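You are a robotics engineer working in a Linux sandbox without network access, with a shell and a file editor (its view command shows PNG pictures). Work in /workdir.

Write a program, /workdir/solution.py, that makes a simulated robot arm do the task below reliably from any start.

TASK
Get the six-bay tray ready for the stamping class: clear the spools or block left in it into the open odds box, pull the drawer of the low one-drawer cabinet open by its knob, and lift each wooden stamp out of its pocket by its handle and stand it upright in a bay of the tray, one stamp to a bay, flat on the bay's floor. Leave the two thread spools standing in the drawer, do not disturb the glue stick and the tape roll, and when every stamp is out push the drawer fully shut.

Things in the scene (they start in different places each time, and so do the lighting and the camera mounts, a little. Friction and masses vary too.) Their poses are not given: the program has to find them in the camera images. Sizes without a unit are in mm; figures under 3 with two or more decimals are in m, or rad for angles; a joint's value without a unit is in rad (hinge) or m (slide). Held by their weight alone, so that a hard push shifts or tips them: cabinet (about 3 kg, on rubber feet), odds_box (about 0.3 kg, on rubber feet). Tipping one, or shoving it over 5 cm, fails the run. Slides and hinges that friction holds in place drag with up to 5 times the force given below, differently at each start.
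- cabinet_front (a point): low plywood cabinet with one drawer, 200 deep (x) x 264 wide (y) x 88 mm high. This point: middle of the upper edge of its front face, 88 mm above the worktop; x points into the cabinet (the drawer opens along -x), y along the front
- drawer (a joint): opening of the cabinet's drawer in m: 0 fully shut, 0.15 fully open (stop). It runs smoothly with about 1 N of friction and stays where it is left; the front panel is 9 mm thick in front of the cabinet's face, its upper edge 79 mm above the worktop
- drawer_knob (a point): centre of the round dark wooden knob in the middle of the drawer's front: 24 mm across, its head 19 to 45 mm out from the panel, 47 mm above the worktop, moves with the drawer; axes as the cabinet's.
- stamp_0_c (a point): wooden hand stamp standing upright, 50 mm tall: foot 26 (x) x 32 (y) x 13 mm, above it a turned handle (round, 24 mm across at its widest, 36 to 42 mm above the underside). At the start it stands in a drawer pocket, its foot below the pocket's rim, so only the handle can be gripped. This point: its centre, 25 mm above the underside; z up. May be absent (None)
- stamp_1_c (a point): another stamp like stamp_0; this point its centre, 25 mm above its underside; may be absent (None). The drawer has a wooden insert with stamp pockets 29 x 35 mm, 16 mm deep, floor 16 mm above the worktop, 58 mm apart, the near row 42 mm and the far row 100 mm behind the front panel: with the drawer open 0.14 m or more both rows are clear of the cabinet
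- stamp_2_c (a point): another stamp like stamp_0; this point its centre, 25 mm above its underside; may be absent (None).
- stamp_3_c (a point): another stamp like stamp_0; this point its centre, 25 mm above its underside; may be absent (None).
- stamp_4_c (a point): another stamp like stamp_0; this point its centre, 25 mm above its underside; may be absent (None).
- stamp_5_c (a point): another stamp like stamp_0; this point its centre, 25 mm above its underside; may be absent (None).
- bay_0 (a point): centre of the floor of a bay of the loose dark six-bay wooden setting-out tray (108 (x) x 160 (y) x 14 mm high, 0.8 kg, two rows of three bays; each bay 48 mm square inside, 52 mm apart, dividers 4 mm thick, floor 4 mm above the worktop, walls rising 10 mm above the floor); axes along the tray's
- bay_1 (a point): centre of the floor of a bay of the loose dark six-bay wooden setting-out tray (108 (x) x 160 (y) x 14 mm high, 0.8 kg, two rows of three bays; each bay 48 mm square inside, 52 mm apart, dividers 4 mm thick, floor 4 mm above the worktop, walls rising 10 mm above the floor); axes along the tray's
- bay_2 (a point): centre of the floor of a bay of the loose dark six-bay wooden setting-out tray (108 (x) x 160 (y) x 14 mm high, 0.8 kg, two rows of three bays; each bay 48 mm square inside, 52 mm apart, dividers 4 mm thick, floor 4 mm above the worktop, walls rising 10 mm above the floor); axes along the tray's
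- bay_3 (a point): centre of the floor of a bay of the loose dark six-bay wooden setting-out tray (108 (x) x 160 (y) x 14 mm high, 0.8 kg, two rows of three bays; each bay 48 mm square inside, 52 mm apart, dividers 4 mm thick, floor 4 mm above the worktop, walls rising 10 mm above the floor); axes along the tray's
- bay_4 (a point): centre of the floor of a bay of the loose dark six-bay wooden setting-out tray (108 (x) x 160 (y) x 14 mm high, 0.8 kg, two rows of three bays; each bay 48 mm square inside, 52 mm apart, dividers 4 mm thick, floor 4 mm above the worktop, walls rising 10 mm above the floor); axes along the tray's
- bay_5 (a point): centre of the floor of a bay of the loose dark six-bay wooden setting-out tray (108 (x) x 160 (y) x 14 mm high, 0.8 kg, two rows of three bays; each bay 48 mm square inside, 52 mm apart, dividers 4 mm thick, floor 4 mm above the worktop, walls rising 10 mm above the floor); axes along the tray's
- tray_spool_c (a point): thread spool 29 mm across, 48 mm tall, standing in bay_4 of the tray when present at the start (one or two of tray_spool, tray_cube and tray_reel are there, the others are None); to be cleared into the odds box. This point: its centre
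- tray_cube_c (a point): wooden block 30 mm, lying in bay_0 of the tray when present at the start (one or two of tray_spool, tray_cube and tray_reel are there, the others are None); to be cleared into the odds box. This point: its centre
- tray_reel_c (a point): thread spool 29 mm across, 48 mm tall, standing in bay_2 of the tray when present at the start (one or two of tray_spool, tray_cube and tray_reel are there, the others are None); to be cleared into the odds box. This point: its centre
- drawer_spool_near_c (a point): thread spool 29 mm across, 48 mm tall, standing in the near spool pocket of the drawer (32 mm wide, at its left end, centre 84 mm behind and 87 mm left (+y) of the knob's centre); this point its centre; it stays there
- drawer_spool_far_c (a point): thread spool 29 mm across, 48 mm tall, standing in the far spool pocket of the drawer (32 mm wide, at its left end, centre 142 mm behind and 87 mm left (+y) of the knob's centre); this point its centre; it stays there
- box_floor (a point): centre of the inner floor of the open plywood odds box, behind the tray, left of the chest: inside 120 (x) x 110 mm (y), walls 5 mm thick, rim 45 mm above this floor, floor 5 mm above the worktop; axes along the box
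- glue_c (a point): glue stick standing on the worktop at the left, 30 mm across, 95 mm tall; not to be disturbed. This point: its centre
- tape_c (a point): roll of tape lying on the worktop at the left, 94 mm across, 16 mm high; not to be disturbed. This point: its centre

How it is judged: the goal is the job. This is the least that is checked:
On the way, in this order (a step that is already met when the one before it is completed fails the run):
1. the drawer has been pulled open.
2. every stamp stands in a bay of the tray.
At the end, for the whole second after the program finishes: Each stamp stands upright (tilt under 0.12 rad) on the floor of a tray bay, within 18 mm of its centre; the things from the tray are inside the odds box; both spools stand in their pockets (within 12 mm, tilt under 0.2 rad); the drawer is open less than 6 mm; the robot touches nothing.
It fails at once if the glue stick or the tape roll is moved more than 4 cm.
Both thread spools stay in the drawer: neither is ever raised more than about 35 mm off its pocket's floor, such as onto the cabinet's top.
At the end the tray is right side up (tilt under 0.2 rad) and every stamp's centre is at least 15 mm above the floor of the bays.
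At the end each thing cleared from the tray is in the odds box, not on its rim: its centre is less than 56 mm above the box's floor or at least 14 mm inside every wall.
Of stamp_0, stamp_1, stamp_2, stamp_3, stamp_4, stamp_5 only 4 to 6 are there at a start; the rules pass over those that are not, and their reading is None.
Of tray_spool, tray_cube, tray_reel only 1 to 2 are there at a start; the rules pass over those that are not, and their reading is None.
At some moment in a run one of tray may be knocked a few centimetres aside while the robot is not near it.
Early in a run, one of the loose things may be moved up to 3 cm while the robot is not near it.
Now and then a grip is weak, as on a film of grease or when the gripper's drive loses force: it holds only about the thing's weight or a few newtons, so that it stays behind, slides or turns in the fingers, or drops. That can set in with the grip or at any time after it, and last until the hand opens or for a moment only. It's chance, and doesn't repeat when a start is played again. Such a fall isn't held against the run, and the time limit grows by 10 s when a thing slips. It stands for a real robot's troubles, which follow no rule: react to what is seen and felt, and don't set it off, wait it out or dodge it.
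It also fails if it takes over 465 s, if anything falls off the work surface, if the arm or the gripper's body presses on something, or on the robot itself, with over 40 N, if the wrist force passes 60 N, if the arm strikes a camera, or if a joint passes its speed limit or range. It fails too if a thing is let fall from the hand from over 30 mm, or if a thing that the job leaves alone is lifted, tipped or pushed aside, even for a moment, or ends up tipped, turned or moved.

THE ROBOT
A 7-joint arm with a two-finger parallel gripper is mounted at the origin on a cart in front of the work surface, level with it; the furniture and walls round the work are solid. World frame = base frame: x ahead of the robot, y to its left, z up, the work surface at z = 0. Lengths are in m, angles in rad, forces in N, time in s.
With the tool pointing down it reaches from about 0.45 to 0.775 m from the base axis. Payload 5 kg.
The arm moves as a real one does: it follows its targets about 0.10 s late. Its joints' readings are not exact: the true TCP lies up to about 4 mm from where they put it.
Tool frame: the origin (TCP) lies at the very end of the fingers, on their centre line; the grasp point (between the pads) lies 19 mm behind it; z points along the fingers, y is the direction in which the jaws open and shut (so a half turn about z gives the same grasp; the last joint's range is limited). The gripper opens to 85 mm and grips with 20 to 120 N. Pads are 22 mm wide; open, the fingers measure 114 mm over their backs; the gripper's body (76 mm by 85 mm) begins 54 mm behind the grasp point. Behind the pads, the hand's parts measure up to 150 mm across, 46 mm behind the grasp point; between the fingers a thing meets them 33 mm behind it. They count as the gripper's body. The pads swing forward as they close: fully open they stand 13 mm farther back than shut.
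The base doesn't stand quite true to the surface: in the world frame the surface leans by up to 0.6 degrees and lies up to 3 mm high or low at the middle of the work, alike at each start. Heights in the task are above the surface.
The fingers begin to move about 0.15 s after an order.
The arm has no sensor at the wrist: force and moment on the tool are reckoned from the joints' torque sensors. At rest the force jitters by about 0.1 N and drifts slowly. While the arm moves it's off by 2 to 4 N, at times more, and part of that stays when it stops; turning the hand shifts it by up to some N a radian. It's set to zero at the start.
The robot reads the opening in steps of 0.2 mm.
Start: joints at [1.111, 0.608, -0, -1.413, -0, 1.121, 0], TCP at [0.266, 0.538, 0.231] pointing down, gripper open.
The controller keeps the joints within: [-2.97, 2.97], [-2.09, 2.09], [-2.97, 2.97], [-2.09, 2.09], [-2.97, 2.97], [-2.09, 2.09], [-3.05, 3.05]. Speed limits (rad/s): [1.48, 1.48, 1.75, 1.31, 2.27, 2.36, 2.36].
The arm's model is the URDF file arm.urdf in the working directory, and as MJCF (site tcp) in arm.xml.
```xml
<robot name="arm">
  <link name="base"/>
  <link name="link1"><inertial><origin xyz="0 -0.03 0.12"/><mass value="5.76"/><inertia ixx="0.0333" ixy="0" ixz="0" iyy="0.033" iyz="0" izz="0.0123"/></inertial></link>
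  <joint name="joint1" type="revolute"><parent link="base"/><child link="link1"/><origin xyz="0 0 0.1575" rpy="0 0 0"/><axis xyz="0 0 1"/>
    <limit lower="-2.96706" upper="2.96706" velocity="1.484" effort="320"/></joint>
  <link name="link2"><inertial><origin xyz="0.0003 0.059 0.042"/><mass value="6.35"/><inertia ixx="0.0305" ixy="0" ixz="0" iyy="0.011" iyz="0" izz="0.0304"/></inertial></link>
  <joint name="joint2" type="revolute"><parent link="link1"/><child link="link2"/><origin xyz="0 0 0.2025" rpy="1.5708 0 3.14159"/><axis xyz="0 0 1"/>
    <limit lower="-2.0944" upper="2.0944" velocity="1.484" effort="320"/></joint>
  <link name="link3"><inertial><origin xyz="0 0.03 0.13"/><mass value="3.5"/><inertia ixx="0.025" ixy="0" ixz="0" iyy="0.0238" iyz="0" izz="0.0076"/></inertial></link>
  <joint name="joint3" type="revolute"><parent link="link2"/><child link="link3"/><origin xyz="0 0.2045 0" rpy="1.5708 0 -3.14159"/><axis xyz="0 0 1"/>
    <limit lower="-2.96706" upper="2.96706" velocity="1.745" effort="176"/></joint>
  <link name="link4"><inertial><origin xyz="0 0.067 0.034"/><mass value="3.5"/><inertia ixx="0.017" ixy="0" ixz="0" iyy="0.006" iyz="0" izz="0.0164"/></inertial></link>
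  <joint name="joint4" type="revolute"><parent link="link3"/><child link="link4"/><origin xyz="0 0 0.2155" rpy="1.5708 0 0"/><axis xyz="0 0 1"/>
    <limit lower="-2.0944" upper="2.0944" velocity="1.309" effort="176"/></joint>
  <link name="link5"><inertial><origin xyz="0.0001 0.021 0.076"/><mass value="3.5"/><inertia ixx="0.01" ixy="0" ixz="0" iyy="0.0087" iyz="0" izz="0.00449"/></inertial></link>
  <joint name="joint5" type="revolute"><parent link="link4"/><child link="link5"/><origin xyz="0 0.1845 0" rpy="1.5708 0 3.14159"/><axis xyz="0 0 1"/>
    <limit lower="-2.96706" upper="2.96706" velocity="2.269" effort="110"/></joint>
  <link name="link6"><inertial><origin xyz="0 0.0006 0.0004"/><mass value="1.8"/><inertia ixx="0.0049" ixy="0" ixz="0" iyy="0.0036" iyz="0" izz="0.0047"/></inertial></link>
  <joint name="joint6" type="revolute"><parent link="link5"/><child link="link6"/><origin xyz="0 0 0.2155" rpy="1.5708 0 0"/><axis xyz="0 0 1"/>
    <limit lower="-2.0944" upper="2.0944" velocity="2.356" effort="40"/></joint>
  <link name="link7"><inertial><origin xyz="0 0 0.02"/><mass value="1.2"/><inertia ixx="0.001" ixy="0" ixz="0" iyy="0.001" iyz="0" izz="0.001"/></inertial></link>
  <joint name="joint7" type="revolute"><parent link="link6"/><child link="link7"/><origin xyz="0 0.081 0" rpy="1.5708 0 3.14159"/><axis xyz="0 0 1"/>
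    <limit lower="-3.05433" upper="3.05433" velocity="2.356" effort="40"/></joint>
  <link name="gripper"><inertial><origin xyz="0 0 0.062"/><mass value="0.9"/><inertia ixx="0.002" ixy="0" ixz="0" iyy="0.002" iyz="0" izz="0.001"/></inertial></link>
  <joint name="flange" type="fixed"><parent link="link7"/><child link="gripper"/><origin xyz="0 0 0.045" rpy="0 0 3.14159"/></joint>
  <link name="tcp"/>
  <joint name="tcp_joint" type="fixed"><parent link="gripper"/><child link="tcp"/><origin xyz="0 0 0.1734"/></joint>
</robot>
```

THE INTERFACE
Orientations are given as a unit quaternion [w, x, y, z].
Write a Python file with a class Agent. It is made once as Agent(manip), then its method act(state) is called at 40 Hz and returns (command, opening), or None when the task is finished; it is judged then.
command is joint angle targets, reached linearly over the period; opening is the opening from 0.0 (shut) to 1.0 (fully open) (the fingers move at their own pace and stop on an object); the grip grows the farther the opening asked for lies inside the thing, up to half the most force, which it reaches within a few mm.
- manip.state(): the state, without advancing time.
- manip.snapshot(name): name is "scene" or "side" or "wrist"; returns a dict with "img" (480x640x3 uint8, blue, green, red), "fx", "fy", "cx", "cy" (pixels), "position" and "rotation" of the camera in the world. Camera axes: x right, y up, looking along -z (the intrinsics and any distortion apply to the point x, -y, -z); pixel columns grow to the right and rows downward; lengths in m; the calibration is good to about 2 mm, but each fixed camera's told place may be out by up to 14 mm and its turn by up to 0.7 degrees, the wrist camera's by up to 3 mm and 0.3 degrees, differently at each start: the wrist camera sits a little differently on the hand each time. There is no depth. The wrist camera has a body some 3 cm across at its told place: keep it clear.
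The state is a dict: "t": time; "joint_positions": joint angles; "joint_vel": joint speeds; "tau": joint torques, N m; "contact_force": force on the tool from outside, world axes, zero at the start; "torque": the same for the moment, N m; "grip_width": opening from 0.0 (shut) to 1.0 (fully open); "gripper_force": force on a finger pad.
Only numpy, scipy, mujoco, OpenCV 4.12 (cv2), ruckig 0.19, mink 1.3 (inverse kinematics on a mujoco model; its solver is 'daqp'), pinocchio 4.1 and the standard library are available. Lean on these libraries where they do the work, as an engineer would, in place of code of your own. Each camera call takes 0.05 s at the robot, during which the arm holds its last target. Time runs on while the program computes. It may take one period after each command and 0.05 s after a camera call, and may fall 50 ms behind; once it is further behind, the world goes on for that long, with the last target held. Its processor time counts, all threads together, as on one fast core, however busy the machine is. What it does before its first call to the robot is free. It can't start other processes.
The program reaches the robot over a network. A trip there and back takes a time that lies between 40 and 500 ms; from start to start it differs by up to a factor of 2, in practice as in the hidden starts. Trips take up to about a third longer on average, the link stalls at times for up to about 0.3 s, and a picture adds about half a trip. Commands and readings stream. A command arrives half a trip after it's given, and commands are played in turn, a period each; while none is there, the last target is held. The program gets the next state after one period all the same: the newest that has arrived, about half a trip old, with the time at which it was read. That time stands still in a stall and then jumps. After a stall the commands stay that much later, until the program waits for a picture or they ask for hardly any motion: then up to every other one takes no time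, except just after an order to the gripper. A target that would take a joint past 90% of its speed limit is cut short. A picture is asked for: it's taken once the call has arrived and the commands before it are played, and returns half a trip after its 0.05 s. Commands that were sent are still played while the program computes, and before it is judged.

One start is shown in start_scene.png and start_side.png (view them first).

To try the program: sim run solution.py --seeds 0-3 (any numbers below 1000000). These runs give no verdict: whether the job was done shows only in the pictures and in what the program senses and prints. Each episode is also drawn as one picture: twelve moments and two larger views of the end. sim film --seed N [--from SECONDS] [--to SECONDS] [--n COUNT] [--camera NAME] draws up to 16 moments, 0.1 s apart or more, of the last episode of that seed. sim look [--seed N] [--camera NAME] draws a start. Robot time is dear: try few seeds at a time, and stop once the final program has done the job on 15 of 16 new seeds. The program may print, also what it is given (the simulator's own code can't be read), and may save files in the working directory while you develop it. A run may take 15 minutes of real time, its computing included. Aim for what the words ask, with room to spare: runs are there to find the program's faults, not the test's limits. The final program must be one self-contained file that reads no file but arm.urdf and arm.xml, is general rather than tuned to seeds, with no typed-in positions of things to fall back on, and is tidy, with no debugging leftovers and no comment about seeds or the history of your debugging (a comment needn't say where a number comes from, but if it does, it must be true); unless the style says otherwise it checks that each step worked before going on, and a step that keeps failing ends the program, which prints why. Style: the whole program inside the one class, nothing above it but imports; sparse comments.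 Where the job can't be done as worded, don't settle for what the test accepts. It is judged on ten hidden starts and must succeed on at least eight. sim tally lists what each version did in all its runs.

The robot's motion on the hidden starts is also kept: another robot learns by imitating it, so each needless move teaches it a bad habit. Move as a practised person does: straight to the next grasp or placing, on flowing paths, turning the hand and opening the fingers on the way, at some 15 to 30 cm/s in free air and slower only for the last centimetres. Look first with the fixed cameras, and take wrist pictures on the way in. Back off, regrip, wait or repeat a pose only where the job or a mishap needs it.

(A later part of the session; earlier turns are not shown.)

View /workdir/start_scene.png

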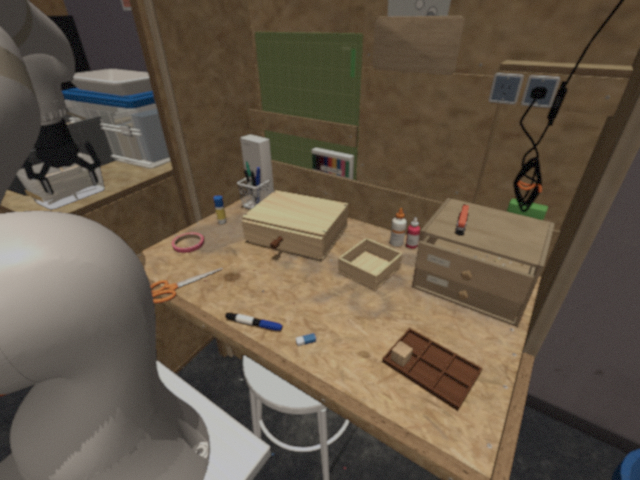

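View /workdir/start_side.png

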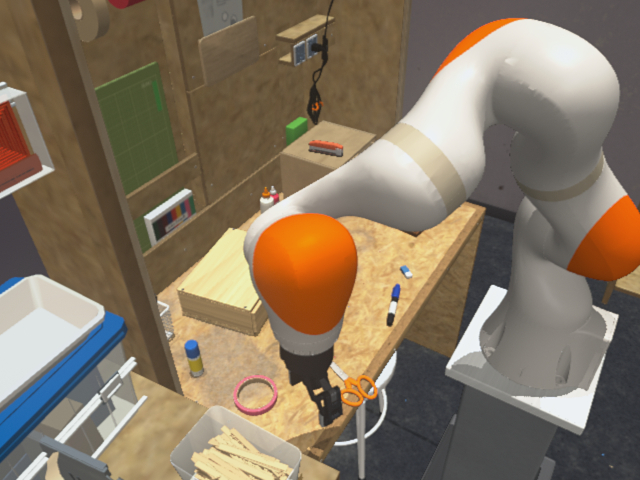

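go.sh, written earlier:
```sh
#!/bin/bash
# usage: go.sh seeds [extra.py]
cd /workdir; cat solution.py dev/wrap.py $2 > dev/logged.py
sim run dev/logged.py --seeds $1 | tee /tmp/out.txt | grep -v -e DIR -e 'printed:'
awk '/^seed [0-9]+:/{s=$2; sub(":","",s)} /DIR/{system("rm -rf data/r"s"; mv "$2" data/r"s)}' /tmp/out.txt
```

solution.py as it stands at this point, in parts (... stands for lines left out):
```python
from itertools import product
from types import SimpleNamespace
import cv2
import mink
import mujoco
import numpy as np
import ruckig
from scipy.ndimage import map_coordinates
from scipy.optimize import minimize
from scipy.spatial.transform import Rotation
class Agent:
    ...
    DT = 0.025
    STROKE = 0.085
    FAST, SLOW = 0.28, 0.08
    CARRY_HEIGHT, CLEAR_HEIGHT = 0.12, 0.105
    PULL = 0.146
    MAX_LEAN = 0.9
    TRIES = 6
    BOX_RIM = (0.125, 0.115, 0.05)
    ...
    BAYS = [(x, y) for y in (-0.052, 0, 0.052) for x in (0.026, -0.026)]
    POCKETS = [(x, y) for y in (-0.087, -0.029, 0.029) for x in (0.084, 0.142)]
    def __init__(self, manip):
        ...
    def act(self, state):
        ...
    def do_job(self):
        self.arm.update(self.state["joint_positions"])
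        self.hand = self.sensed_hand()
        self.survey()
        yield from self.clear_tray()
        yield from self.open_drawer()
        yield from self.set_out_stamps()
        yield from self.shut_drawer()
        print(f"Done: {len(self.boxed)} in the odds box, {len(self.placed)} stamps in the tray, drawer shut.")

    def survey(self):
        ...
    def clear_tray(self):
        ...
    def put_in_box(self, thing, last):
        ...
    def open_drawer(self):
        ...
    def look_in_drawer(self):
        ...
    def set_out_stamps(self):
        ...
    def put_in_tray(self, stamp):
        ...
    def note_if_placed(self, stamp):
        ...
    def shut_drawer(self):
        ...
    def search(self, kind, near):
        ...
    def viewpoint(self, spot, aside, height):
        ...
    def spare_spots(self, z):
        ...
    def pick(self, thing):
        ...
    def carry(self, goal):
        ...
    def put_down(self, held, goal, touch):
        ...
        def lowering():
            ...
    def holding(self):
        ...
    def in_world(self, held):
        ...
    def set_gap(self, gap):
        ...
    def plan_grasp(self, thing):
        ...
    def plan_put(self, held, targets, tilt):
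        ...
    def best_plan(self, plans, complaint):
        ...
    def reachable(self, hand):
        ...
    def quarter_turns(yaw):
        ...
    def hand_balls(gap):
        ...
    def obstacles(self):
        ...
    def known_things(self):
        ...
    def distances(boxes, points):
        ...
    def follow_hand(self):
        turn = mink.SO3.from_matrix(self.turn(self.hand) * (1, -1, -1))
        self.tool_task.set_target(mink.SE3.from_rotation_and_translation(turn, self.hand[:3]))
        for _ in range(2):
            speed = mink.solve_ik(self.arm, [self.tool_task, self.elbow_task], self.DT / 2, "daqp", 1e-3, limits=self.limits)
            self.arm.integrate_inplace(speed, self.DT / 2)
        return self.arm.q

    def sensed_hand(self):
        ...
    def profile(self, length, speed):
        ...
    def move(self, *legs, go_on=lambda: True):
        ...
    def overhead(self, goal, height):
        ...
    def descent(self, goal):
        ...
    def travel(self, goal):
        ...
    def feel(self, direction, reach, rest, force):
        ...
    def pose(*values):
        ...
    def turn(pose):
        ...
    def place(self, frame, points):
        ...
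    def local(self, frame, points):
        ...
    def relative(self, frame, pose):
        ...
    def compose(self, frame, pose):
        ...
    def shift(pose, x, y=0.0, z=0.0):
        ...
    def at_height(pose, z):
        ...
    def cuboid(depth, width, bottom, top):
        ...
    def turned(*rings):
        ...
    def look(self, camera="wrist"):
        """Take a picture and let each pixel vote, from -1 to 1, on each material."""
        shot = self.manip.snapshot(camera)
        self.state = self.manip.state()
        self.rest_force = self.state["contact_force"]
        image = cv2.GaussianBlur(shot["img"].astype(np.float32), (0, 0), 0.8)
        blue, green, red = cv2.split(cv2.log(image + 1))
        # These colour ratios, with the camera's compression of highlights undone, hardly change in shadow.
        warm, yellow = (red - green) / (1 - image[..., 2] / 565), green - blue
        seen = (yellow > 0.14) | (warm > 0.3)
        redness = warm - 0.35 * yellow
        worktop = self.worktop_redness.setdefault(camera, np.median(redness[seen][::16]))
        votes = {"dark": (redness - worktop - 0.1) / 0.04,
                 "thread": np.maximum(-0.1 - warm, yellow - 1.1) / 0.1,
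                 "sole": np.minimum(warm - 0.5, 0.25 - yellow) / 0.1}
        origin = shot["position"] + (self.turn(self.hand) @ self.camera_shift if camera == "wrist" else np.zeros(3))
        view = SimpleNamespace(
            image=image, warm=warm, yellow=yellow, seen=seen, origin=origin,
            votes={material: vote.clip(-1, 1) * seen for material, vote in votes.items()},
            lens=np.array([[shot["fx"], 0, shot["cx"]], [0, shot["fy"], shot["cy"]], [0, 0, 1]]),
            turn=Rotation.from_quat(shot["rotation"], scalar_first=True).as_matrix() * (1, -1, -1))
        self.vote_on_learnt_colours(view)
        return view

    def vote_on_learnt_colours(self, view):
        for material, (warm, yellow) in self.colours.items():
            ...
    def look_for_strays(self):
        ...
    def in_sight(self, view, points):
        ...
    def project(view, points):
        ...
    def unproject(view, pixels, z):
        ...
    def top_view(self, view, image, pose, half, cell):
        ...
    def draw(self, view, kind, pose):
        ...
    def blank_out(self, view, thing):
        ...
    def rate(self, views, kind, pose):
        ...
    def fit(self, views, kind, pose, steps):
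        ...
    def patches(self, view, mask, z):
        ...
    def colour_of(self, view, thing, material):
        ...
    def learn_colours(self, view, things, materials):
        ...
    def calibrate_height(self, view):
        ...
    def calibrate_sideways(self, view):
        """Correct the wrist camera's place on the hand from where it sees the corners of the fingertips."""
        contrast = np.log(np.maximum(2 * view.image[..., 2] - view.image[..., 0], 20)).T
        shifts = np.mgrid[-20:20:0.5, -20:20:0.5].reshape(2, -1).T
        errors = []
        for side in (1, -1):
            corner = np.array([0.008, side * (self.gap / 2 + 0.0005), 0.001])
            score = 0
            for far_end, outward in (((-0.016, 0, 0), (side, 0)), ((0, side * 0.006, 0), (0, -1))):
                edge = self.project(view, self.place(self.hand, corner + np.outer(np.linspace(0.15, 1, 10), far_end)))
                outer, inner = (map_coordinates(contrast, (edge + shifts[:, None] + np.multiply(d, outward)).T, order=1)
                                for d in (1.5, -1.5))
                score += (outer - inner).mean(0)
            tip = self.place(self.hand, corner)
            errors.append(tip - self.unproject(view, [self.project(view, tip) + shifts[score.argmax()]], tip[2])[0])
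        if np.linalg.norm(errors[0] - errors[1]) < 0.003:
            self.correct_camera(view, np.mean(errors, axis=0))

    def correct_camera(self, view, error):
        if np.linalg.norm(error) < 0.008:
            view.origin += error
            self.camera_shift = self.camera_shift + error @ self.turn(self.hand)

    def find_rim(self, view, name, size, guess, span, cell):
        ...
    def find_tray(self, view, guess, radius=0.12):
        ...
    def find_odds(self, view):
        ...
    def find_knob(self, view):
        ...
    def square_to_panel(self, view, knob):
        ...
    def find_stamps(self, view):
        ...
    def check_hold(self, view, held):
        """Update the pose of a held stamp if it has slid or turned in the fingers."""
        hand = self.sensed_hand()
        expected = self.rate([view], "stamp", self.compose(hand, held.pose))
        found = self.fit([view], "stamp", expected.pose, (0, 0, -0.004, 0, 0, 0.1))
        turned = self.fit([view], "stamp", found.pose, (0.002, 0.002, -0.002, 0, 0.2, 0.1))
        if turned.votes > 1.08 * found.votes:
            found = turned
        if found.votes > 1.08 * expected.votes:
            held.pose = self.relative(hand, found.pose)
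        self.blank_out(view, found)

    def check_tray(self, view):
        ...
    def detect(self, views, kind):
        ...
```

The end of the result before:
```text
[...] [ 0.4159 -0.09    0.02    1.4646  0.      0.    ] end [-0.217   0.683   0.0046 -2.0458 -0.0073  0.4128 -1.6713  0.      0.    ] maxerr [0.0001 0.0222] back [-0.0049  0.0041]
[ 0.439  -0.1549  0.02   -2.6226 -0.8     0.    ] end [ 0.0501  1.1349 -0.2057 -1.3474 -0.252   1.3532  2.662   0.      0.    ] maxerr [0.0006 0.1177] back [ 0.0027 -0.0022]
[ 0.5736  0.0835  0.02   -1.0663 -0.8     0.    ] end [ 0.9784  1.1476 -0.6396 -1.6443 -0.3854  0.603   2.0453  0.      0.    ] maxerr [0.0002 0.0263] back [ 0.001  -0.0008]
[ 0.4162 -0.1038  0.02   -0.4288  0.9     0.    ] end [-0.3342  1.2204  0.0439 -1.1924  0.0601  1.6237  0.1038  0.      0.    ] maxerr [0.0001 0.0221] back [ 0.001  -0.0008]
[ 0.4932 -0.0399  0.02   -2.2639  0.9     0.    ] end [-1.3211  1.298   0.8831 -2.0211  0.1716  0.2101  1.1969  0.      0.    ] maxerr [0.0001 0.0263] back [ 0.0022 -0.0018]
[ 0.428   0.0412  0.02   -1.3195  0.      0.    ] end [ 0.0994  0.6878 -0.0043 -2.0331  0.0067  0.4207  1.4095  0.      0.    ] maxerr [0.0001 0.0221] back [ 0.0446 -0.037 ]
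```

```bash
cd /workdir; python - <<'E'
s=open('/workdir/solution.py').read()
def rep(a,b):
    global s
    assert s.count(a)>=1,a
    s=s.replace(a,b)
rep('''    BOX_RIM =''','''    CAMERA_MOUNT = (0.075, 0.0117, 0.1421)
    BOX_RIM =''')
rep('''        origin = shot["position"] + (self.turn(self.hand) @ self.camera_shift if camera == "wrist" else np.zeros(3))
''','')
rep('origin=origin,','origin=np.array(shot["position"]),')
rep('''(1, -1, -1))
        self.vote_on''','''(1, -1, -1))
        if camera == "wrist":
            # The arm is still settling when the picture is taken: the camera's place tells where the hand was.
            view.hand = self.sensed_hand()
            view.hand[:3] += view.origin - self.place(view.hand, self.CAMERA_MOUNT)
            view.origin += self.turn(view.hand) @ self.camera_shift
        self.vote_on''')
rep('self.place(self.hand, corner','self.place(view.hand, corner')
rep('error @ self.turn(self.hand)','error @ self.turn(view.hand)')
rep('''        hand = self.sensed_hand()
        expected = self.rate([view], "stamp", self.compose(hand, held.pose))''','''        expected = self.rate([view], "stamp", self.compose(view.hand, held.pose))''')
rep('self.relative(hand, found.pose)','self.relative(view.hand, found.pose)')
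open('/workdir/solution.py','w').write(s)
E
time dev/go.sh 12-15; cat data/r12/log.txt
```

```text
seed 12: ran (73.61 s, 0.76 s of it while the program computed)
  peaks (forces smoothed over 0.04 s; joint_speed as a share of its limit): {'wrist_N': 24.73, 'joint_speed': 0.49}
    Done: 2 in the odds box, 4 stamps in the tray, drawer shut.
seed 13: ran (63.77 s, 0.73 s of it while the program computed)
  peaks (forces smoothed over 0.04 s; joint_speed as a share of its limit): {'wrist_N': 25.21, 'joint_speed': 0.52}
    Giving up: the drawer's stop was not felt
seed 14: ran (14.93 s, 0.22 s of it while the program computed)
  peaks (forces smoothed over 0.04 s; joint_speed as a share of its limit): {'wrist_N': 4.78, 'joint_speed': 0.42}
    Giving up: the drawer's knob is not to be seen
seed 15: ran (49.82 s, 1.24 s of it while the program computed)
  peaks (forces smoothed over 0.04 s; joint_speed as a share of its limit): {'wrist_N': 13.99, 'joint_speed': 0.42}
    Giving up: the tray is not to be seen
seed 12 drawn, picture: /workdir/pics/film_29_12.png
seed 13 drawn, picture: /workdir/pics/film_29_13.png
seed 14 drawn, picture: /workdir/pics/film_29_14.png
seed 15 drawn, picture: /workdir/pics/film_29_15.png
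4 run
0.00 pic 0 scene survey
0.37 find_rim ('odds box', array([ 0.654, -0.075,  0.   ,  0.   ,  0.   ,  0.   ]))
0.37 find_rim ('cabinet', array([0.702, 0.234, 0.   , 0.   , 0.   , 0.   ]))
0.37 fit tray [ 0.4405 -0.3275  0.     -0.3094  0.      0.    ] v=1890 m=0.44 a=4338
0.37 fit tray [ 0.4625  0.4726  0.     -0.6724  0.      0.    ] v=-409 m=-0.33 a=1256
4.39 pic 1 wrist clear_tray
5.09 fit tray [ 0.4404 -0.3302  0.     -0.3271  0.      0.    ] v=36924 m=0.70 a=53052
5.09 fit tray [ 0.4403 -0.3302 -0.0029 -0.328   0.      0.    ] v=37677 m=0.72 a=51999
5.09 correct_camera [-0.      0.      0.0029]
5.09 fit tray [ 0.4403 -0.3301  0.     -0.3283  0.      0.    ] v=37659 m=0.72 a=51996
5.09 fit block [ 0.3832 -0.3813  0.019   0.558   0.      0.    ] v=2288 m=0.60 a=3825
5.09 fit spool [ 0.3995 -0.3723  0.028  -0.3283  0.      0.    ] v=3366 m=0.70 a=3747
5.09 fit block [ 0.4623 -0.3365  0.019  -0.2955  0.      0.    ] v=2536 m=0.69 a=3651
5.09 fit spool [ 0.4648 -0.3364  0.028  -0.3283  0.      0.    ] v=2970 m=0.99 a=3148
5.09 plan_grasp namespace(hand=array([ 0.3995, -0.3723,  0.02  , -0.3283,  0.    ,  0.    ]), gap=np.float64(0.047), grip=0.0275, can_stand=False, cost=np.float64(1.142830418065452), room=np.float64(0.006000000000000004))
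9.33 carry ('', 27.8, 28.1)
9.33 pic 2 wrist put_in_box
9.96 find_rim ('odds box', array([ 0.6645, -0.075 ,  0.    ,  0.    ,  0.    ,  0.    ]))
9.96 plan_put [ 0.6845 -0.075   0.023   0.      0.      0.    ]
11.22 put_down 
13.50 pic 3 wrist clear_tray
14.17 fit tray [ 0.4586 -0.3045  0.     -0.3284  0.      0.    ] v=46601 m=0.88 a=53232
14.17 fit block [ 0.4779 -0.3141  0.019  -0.0175  0.      0.    ] v=2637 m=0.73 a=3632
14.17 fit spool [ 0.4793 -0.3157  0.028  -0.3284  0.      0.    ] v=2989 m=1.00 a=3120
14.17 plan_grasp namespace(hand=array([ 0.4793, -0.3157,  0.02  , -0.3284,  0.    ,  0.    ]), gap=np.float64(0.047), grip=0.0275, can_stand=False, cost=np.float64(1.1400260402818096), room=np.float64(0.006))
17.94 carry ('', 27.7, 28.1)
17.94 pic 4 wrist put_in_box
18.62 find_rim ('odds box', array([ 0.6555, -0.0746,  0.    , -0.04  ,  0.    ,  0.    ]))
18.62 plan_put [ 0.6295 -0.0736  0.023  -0.04    0.      0.    ]
19.89 put_down 
22.00 pic 5 wrist open_drawer
22.67 correct_camera [0.0023 0.0001 0.0029]
22.67 fit knob [0.5714 0.2441 0.047  0.     0.     0.    ] v=3362 m=0.94 a=3577
22.67 square_to_panel [ 0.5714  0.2441  0.047  -0.026   0.      0.    ]
26.93 pic 6 wrist look_in_drawer
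27.56 fit stamp [ 0.5058  0.158   0.055  -0.026   0.      0.    ] v=2967 m=0.45 a=4567
27.56 fit stamp [ 0.5653  0.1562  0.055  -0.026   0.      0.    ] v=3560 m=0.59 a=4716
27.56 fit stamp [ 0.5073  0.2171  0.055  -0.026   0.      0.    ] v=2901 m=0.54 a=4058
27.56 fit stamp [ 0.5095  0.2766  0.055  -0.026   0.      0.    ] v=3104 m=0.53 a=4428
27.56 look_in_drawer (array([-0.146,  0.   ,  0.   ]), 4)
27.56 plan_grasp namespace(hand=array([ 0.5058,  0.158 ,  0.037 , -0.026 ,  0.    ,  0.    ]), gap=np.float64(0.041999999999999996), grip=0.0216, can_stand=np.True_, cost=np.float64(-1.2599999999999998), room=np.float64(0.005000000000000001))
31.98 carry ('', 26.1, 22.2)
31.98 pic 7 wrist put_in_tray
32.88 fit stamp [ 0.4665 -0.3603  0.1368 -0.3285  0.0001 -0.0004] v=8733 m=0.89 a=9646
32.88 fit stamp [ 0.4661 -0.3601  0.1364 -0.3285 -0.0245  0.0128] v=8789 m=0.89 a=9754
32.88 check_hold [0.    0.    0.018 0.    0.    0.   ]
32.88 fit tray [ 0.4601 -0.3037  0.     -0.3322  0.      0.    ] v=42405 m=0.99 a=42742
32.88 check_tray (6, 0, [])
32.88 plan_put [ 0.4677 -0.3613  0.025  -0.3322  0.      0.    ]
34.39 feel (True, array([ 0.4677, -0.3613,  0.0249]), array([-1.821 , -0.8179,  7.0515]), 11.8)
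34.57 put_down 
34.57 plan_grasp namespace(hand=array([ 0.5653,  0.1562,  0.037 , -0.026 ,  0.    ,  0.    ]), gap=np.float64(0.041999999999999996), grip=0.0216, can_stand=np.True_, cost=np.float64(-1.2140636715863562), room=np.float64(0.005000000000000001))
41.07 carry ('', 26.1, 22.2)
41.07 pic 8 wrist put_in_tray
41.80 fit stamp [ 0.419  -0.3426  0.1395 -0.3323  0.      0.0126] v=8498 m=0.85 a=9850
41.80 fit stamp [ 0.4185 -0.3421  0.1383 -0.3323 -0.002  -0.0089] v=8598 m=0.88 a=9713
41.80 check_hold [-0.     0.     0.018  0.     0.     0.   ]
41.80 fit tray [ 0.4608 -0.3049  0.     -0.3328  0.      0.    ] v=52284 m=0.88 a=59469
41.80 fit stamp [ 0.4695 -0.3625  0.0429 -0.3328  0.     -0.015 ] v=2625 m=0.42 a=3558
41.80 check_tray (5, 0, [[1.1, 0.4]])
41.80 plan_put [ 0.4192 -0.3456  0.025  -0.3328  0.      0.    ]
43.34 feel (True, array([ 0.4192, -0.3456,  0.025 ]), array([ 1.0092, -0.4293,  7.9044]), 11.9)
43.56 put_down 
43.56 plan_grasp namespace(hand=array([ 0.5073,  0.2171,  0.037 , -0.026 ,  0.    ,  0.    ]), gap=np.float64(0.041999999999999996), grip=0.0216, can_stand=np.True_, cost=np.float64(-1.2139801223954105), room=np.float64(0.005000000000000001))
50.24 carry ('', 26.1, 22.2)
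50.24 pic 9 wrist put_in_tray
50.88 fit stamp [ 0.4853 -0.3112  0.1384 -0.3329  0.0001  0.0106] v=8581 m=0.87 a=9768
50.88 fit stamp [ 0.485  -0.311   0.1378 -0.3329 -0.0068  0.0112] v=8651 m=0.87 a=9727
50.88 check_hold [ 0.    -0.     0.018  0.     0.     0.   ]
50.88 fit tray [ 0.4595 -0.304   0.     -0.3322  0.      0.    ] v=26069 m=0.68 a=38525
50.88 fit stamp [ 0.4678 -0.3619  0.0429 -0.3322  0.     -0.0078] v=3317 m=0.72 a=4095
50.88 check_tray (4, 0, [[0.0, 0.0], [0.8, -0.0]])
50.88 plan_put [ 0.501  -0.2633  0.025  -0.3322  0.      0.    ]
52.87 feel (True, array([ 0.501 , -0.2633,  0.0246]), array([ 0.7152, -0.5375,  3.8807]), 11.7)
53.02 put_down 
53.02 plan_grasp namespace(hand=array([ 0.5095,  0.2766,  0.037 , -0.026 ,  0.    ,  0.    ]), gap=np.float64(0.041999999999999996), grip=0.0216, can_stand=np.True_, cost=np.float64(-1.214074065833453), room=np.float64(0.004587688256514681))
59.83 carry ('', 26.1, 22.2)
59.83 pic 10 wrist put_in_tray
60.48 fit stamp [ 0.484  -0.3112  0.1411 -0.3322  0.0001 -0.0016] v=8358 m=0.83 a=9981
60.48 fit stamp [ 0.4839 -0.3106  0.1404 -0.3322  0.0072 -0.0088] v=8501 m=0.86 a=9839
60.48 check_hold [-0.     -0.      0.0211  0.      0.     -0.0016]
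60.48 fit tray [ 0.4593 -0.304   0.     -0.3318  0.      0.    ] v=18845 m=0.48 a=39273
60.48 fit stamp [ 0.4679 -0.3621  0.0429 -0.3318  0.     -0.0241] v=3314 m=0.71 a=4099
60.48 fit stamp [ 0.5022 -0.2624  0.0426 -0.3318  0.     -0.0228] v=3292 m=0.78 a=3880
60.48 check_tray (3, 0, [[0.0, 0.0], [1.0, -0.1], [1.0, 1.3]])
60.48 plan_put [ 0.4517 -0.2464  0.0219 -0.3302 -0.      0.    ]
62.46 feel (True, array([ 0.4517, -0.2464,  0.0219]), array([ 0.4605,  1.4631, 23.687 ]), 12.5)
62.64 put_down 
63.49 pic 11 wrist set_out_stamps
64.12 fit tray [ 0.4592 -0.305   0.     -0.3284  0.      0.    ] v=26122 m=0.44 a=59731
64.12 fit stamp [ 0.4173 -0.346   0.043  -0.3284  0.     -0.0258] v=3571 m=0.70 a=4628
64.12 fit stamp [ 0.4678 -0.3635  0.0429 -0.3284  0.     -0.031 ] v=4058 m=0.77 a=4876
64.12 fit stamp [ 0.502  -0.2637  0.0426 -0.3284  0.     -0.006 ] v=2669 m=0.46 a=3573
64.12 fit stamp [ 0.4505 -0.2452  0.043  -0.3284 -0.      0.0118] v=3107 m=0.75 a=3757
64.12 check_tray (2, 0, [[-0.4, -0.3], [1.0, -0.6], [1.2, 0.9], [-1.5, 1.8]])
66.33 pic 12 wrist look_in_drawer
66.96 fit stamp [ 0.5159  0.1721  0.055  -0.026   0.      0.    ] v=-1556 m=-1.00 a=4361
66.96 look_in_drawer (array([-0.146,  0.   ,  0.   ]), 0)
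70.53 feel (True, array([0.5469, 0.2447, 0.032 ]), array([-11.9997,   2.0898,   4.4522]), 5.8)
71.45 pic 13 wrist shut_drawer
72.12 fit knob [ 0.571   0.2449  0.047  -0.026   0.      0.    ] v=4005 m=0.95 a=4226

real	2m45.940s
user	0m0.074s
sys	0m0.034s
```

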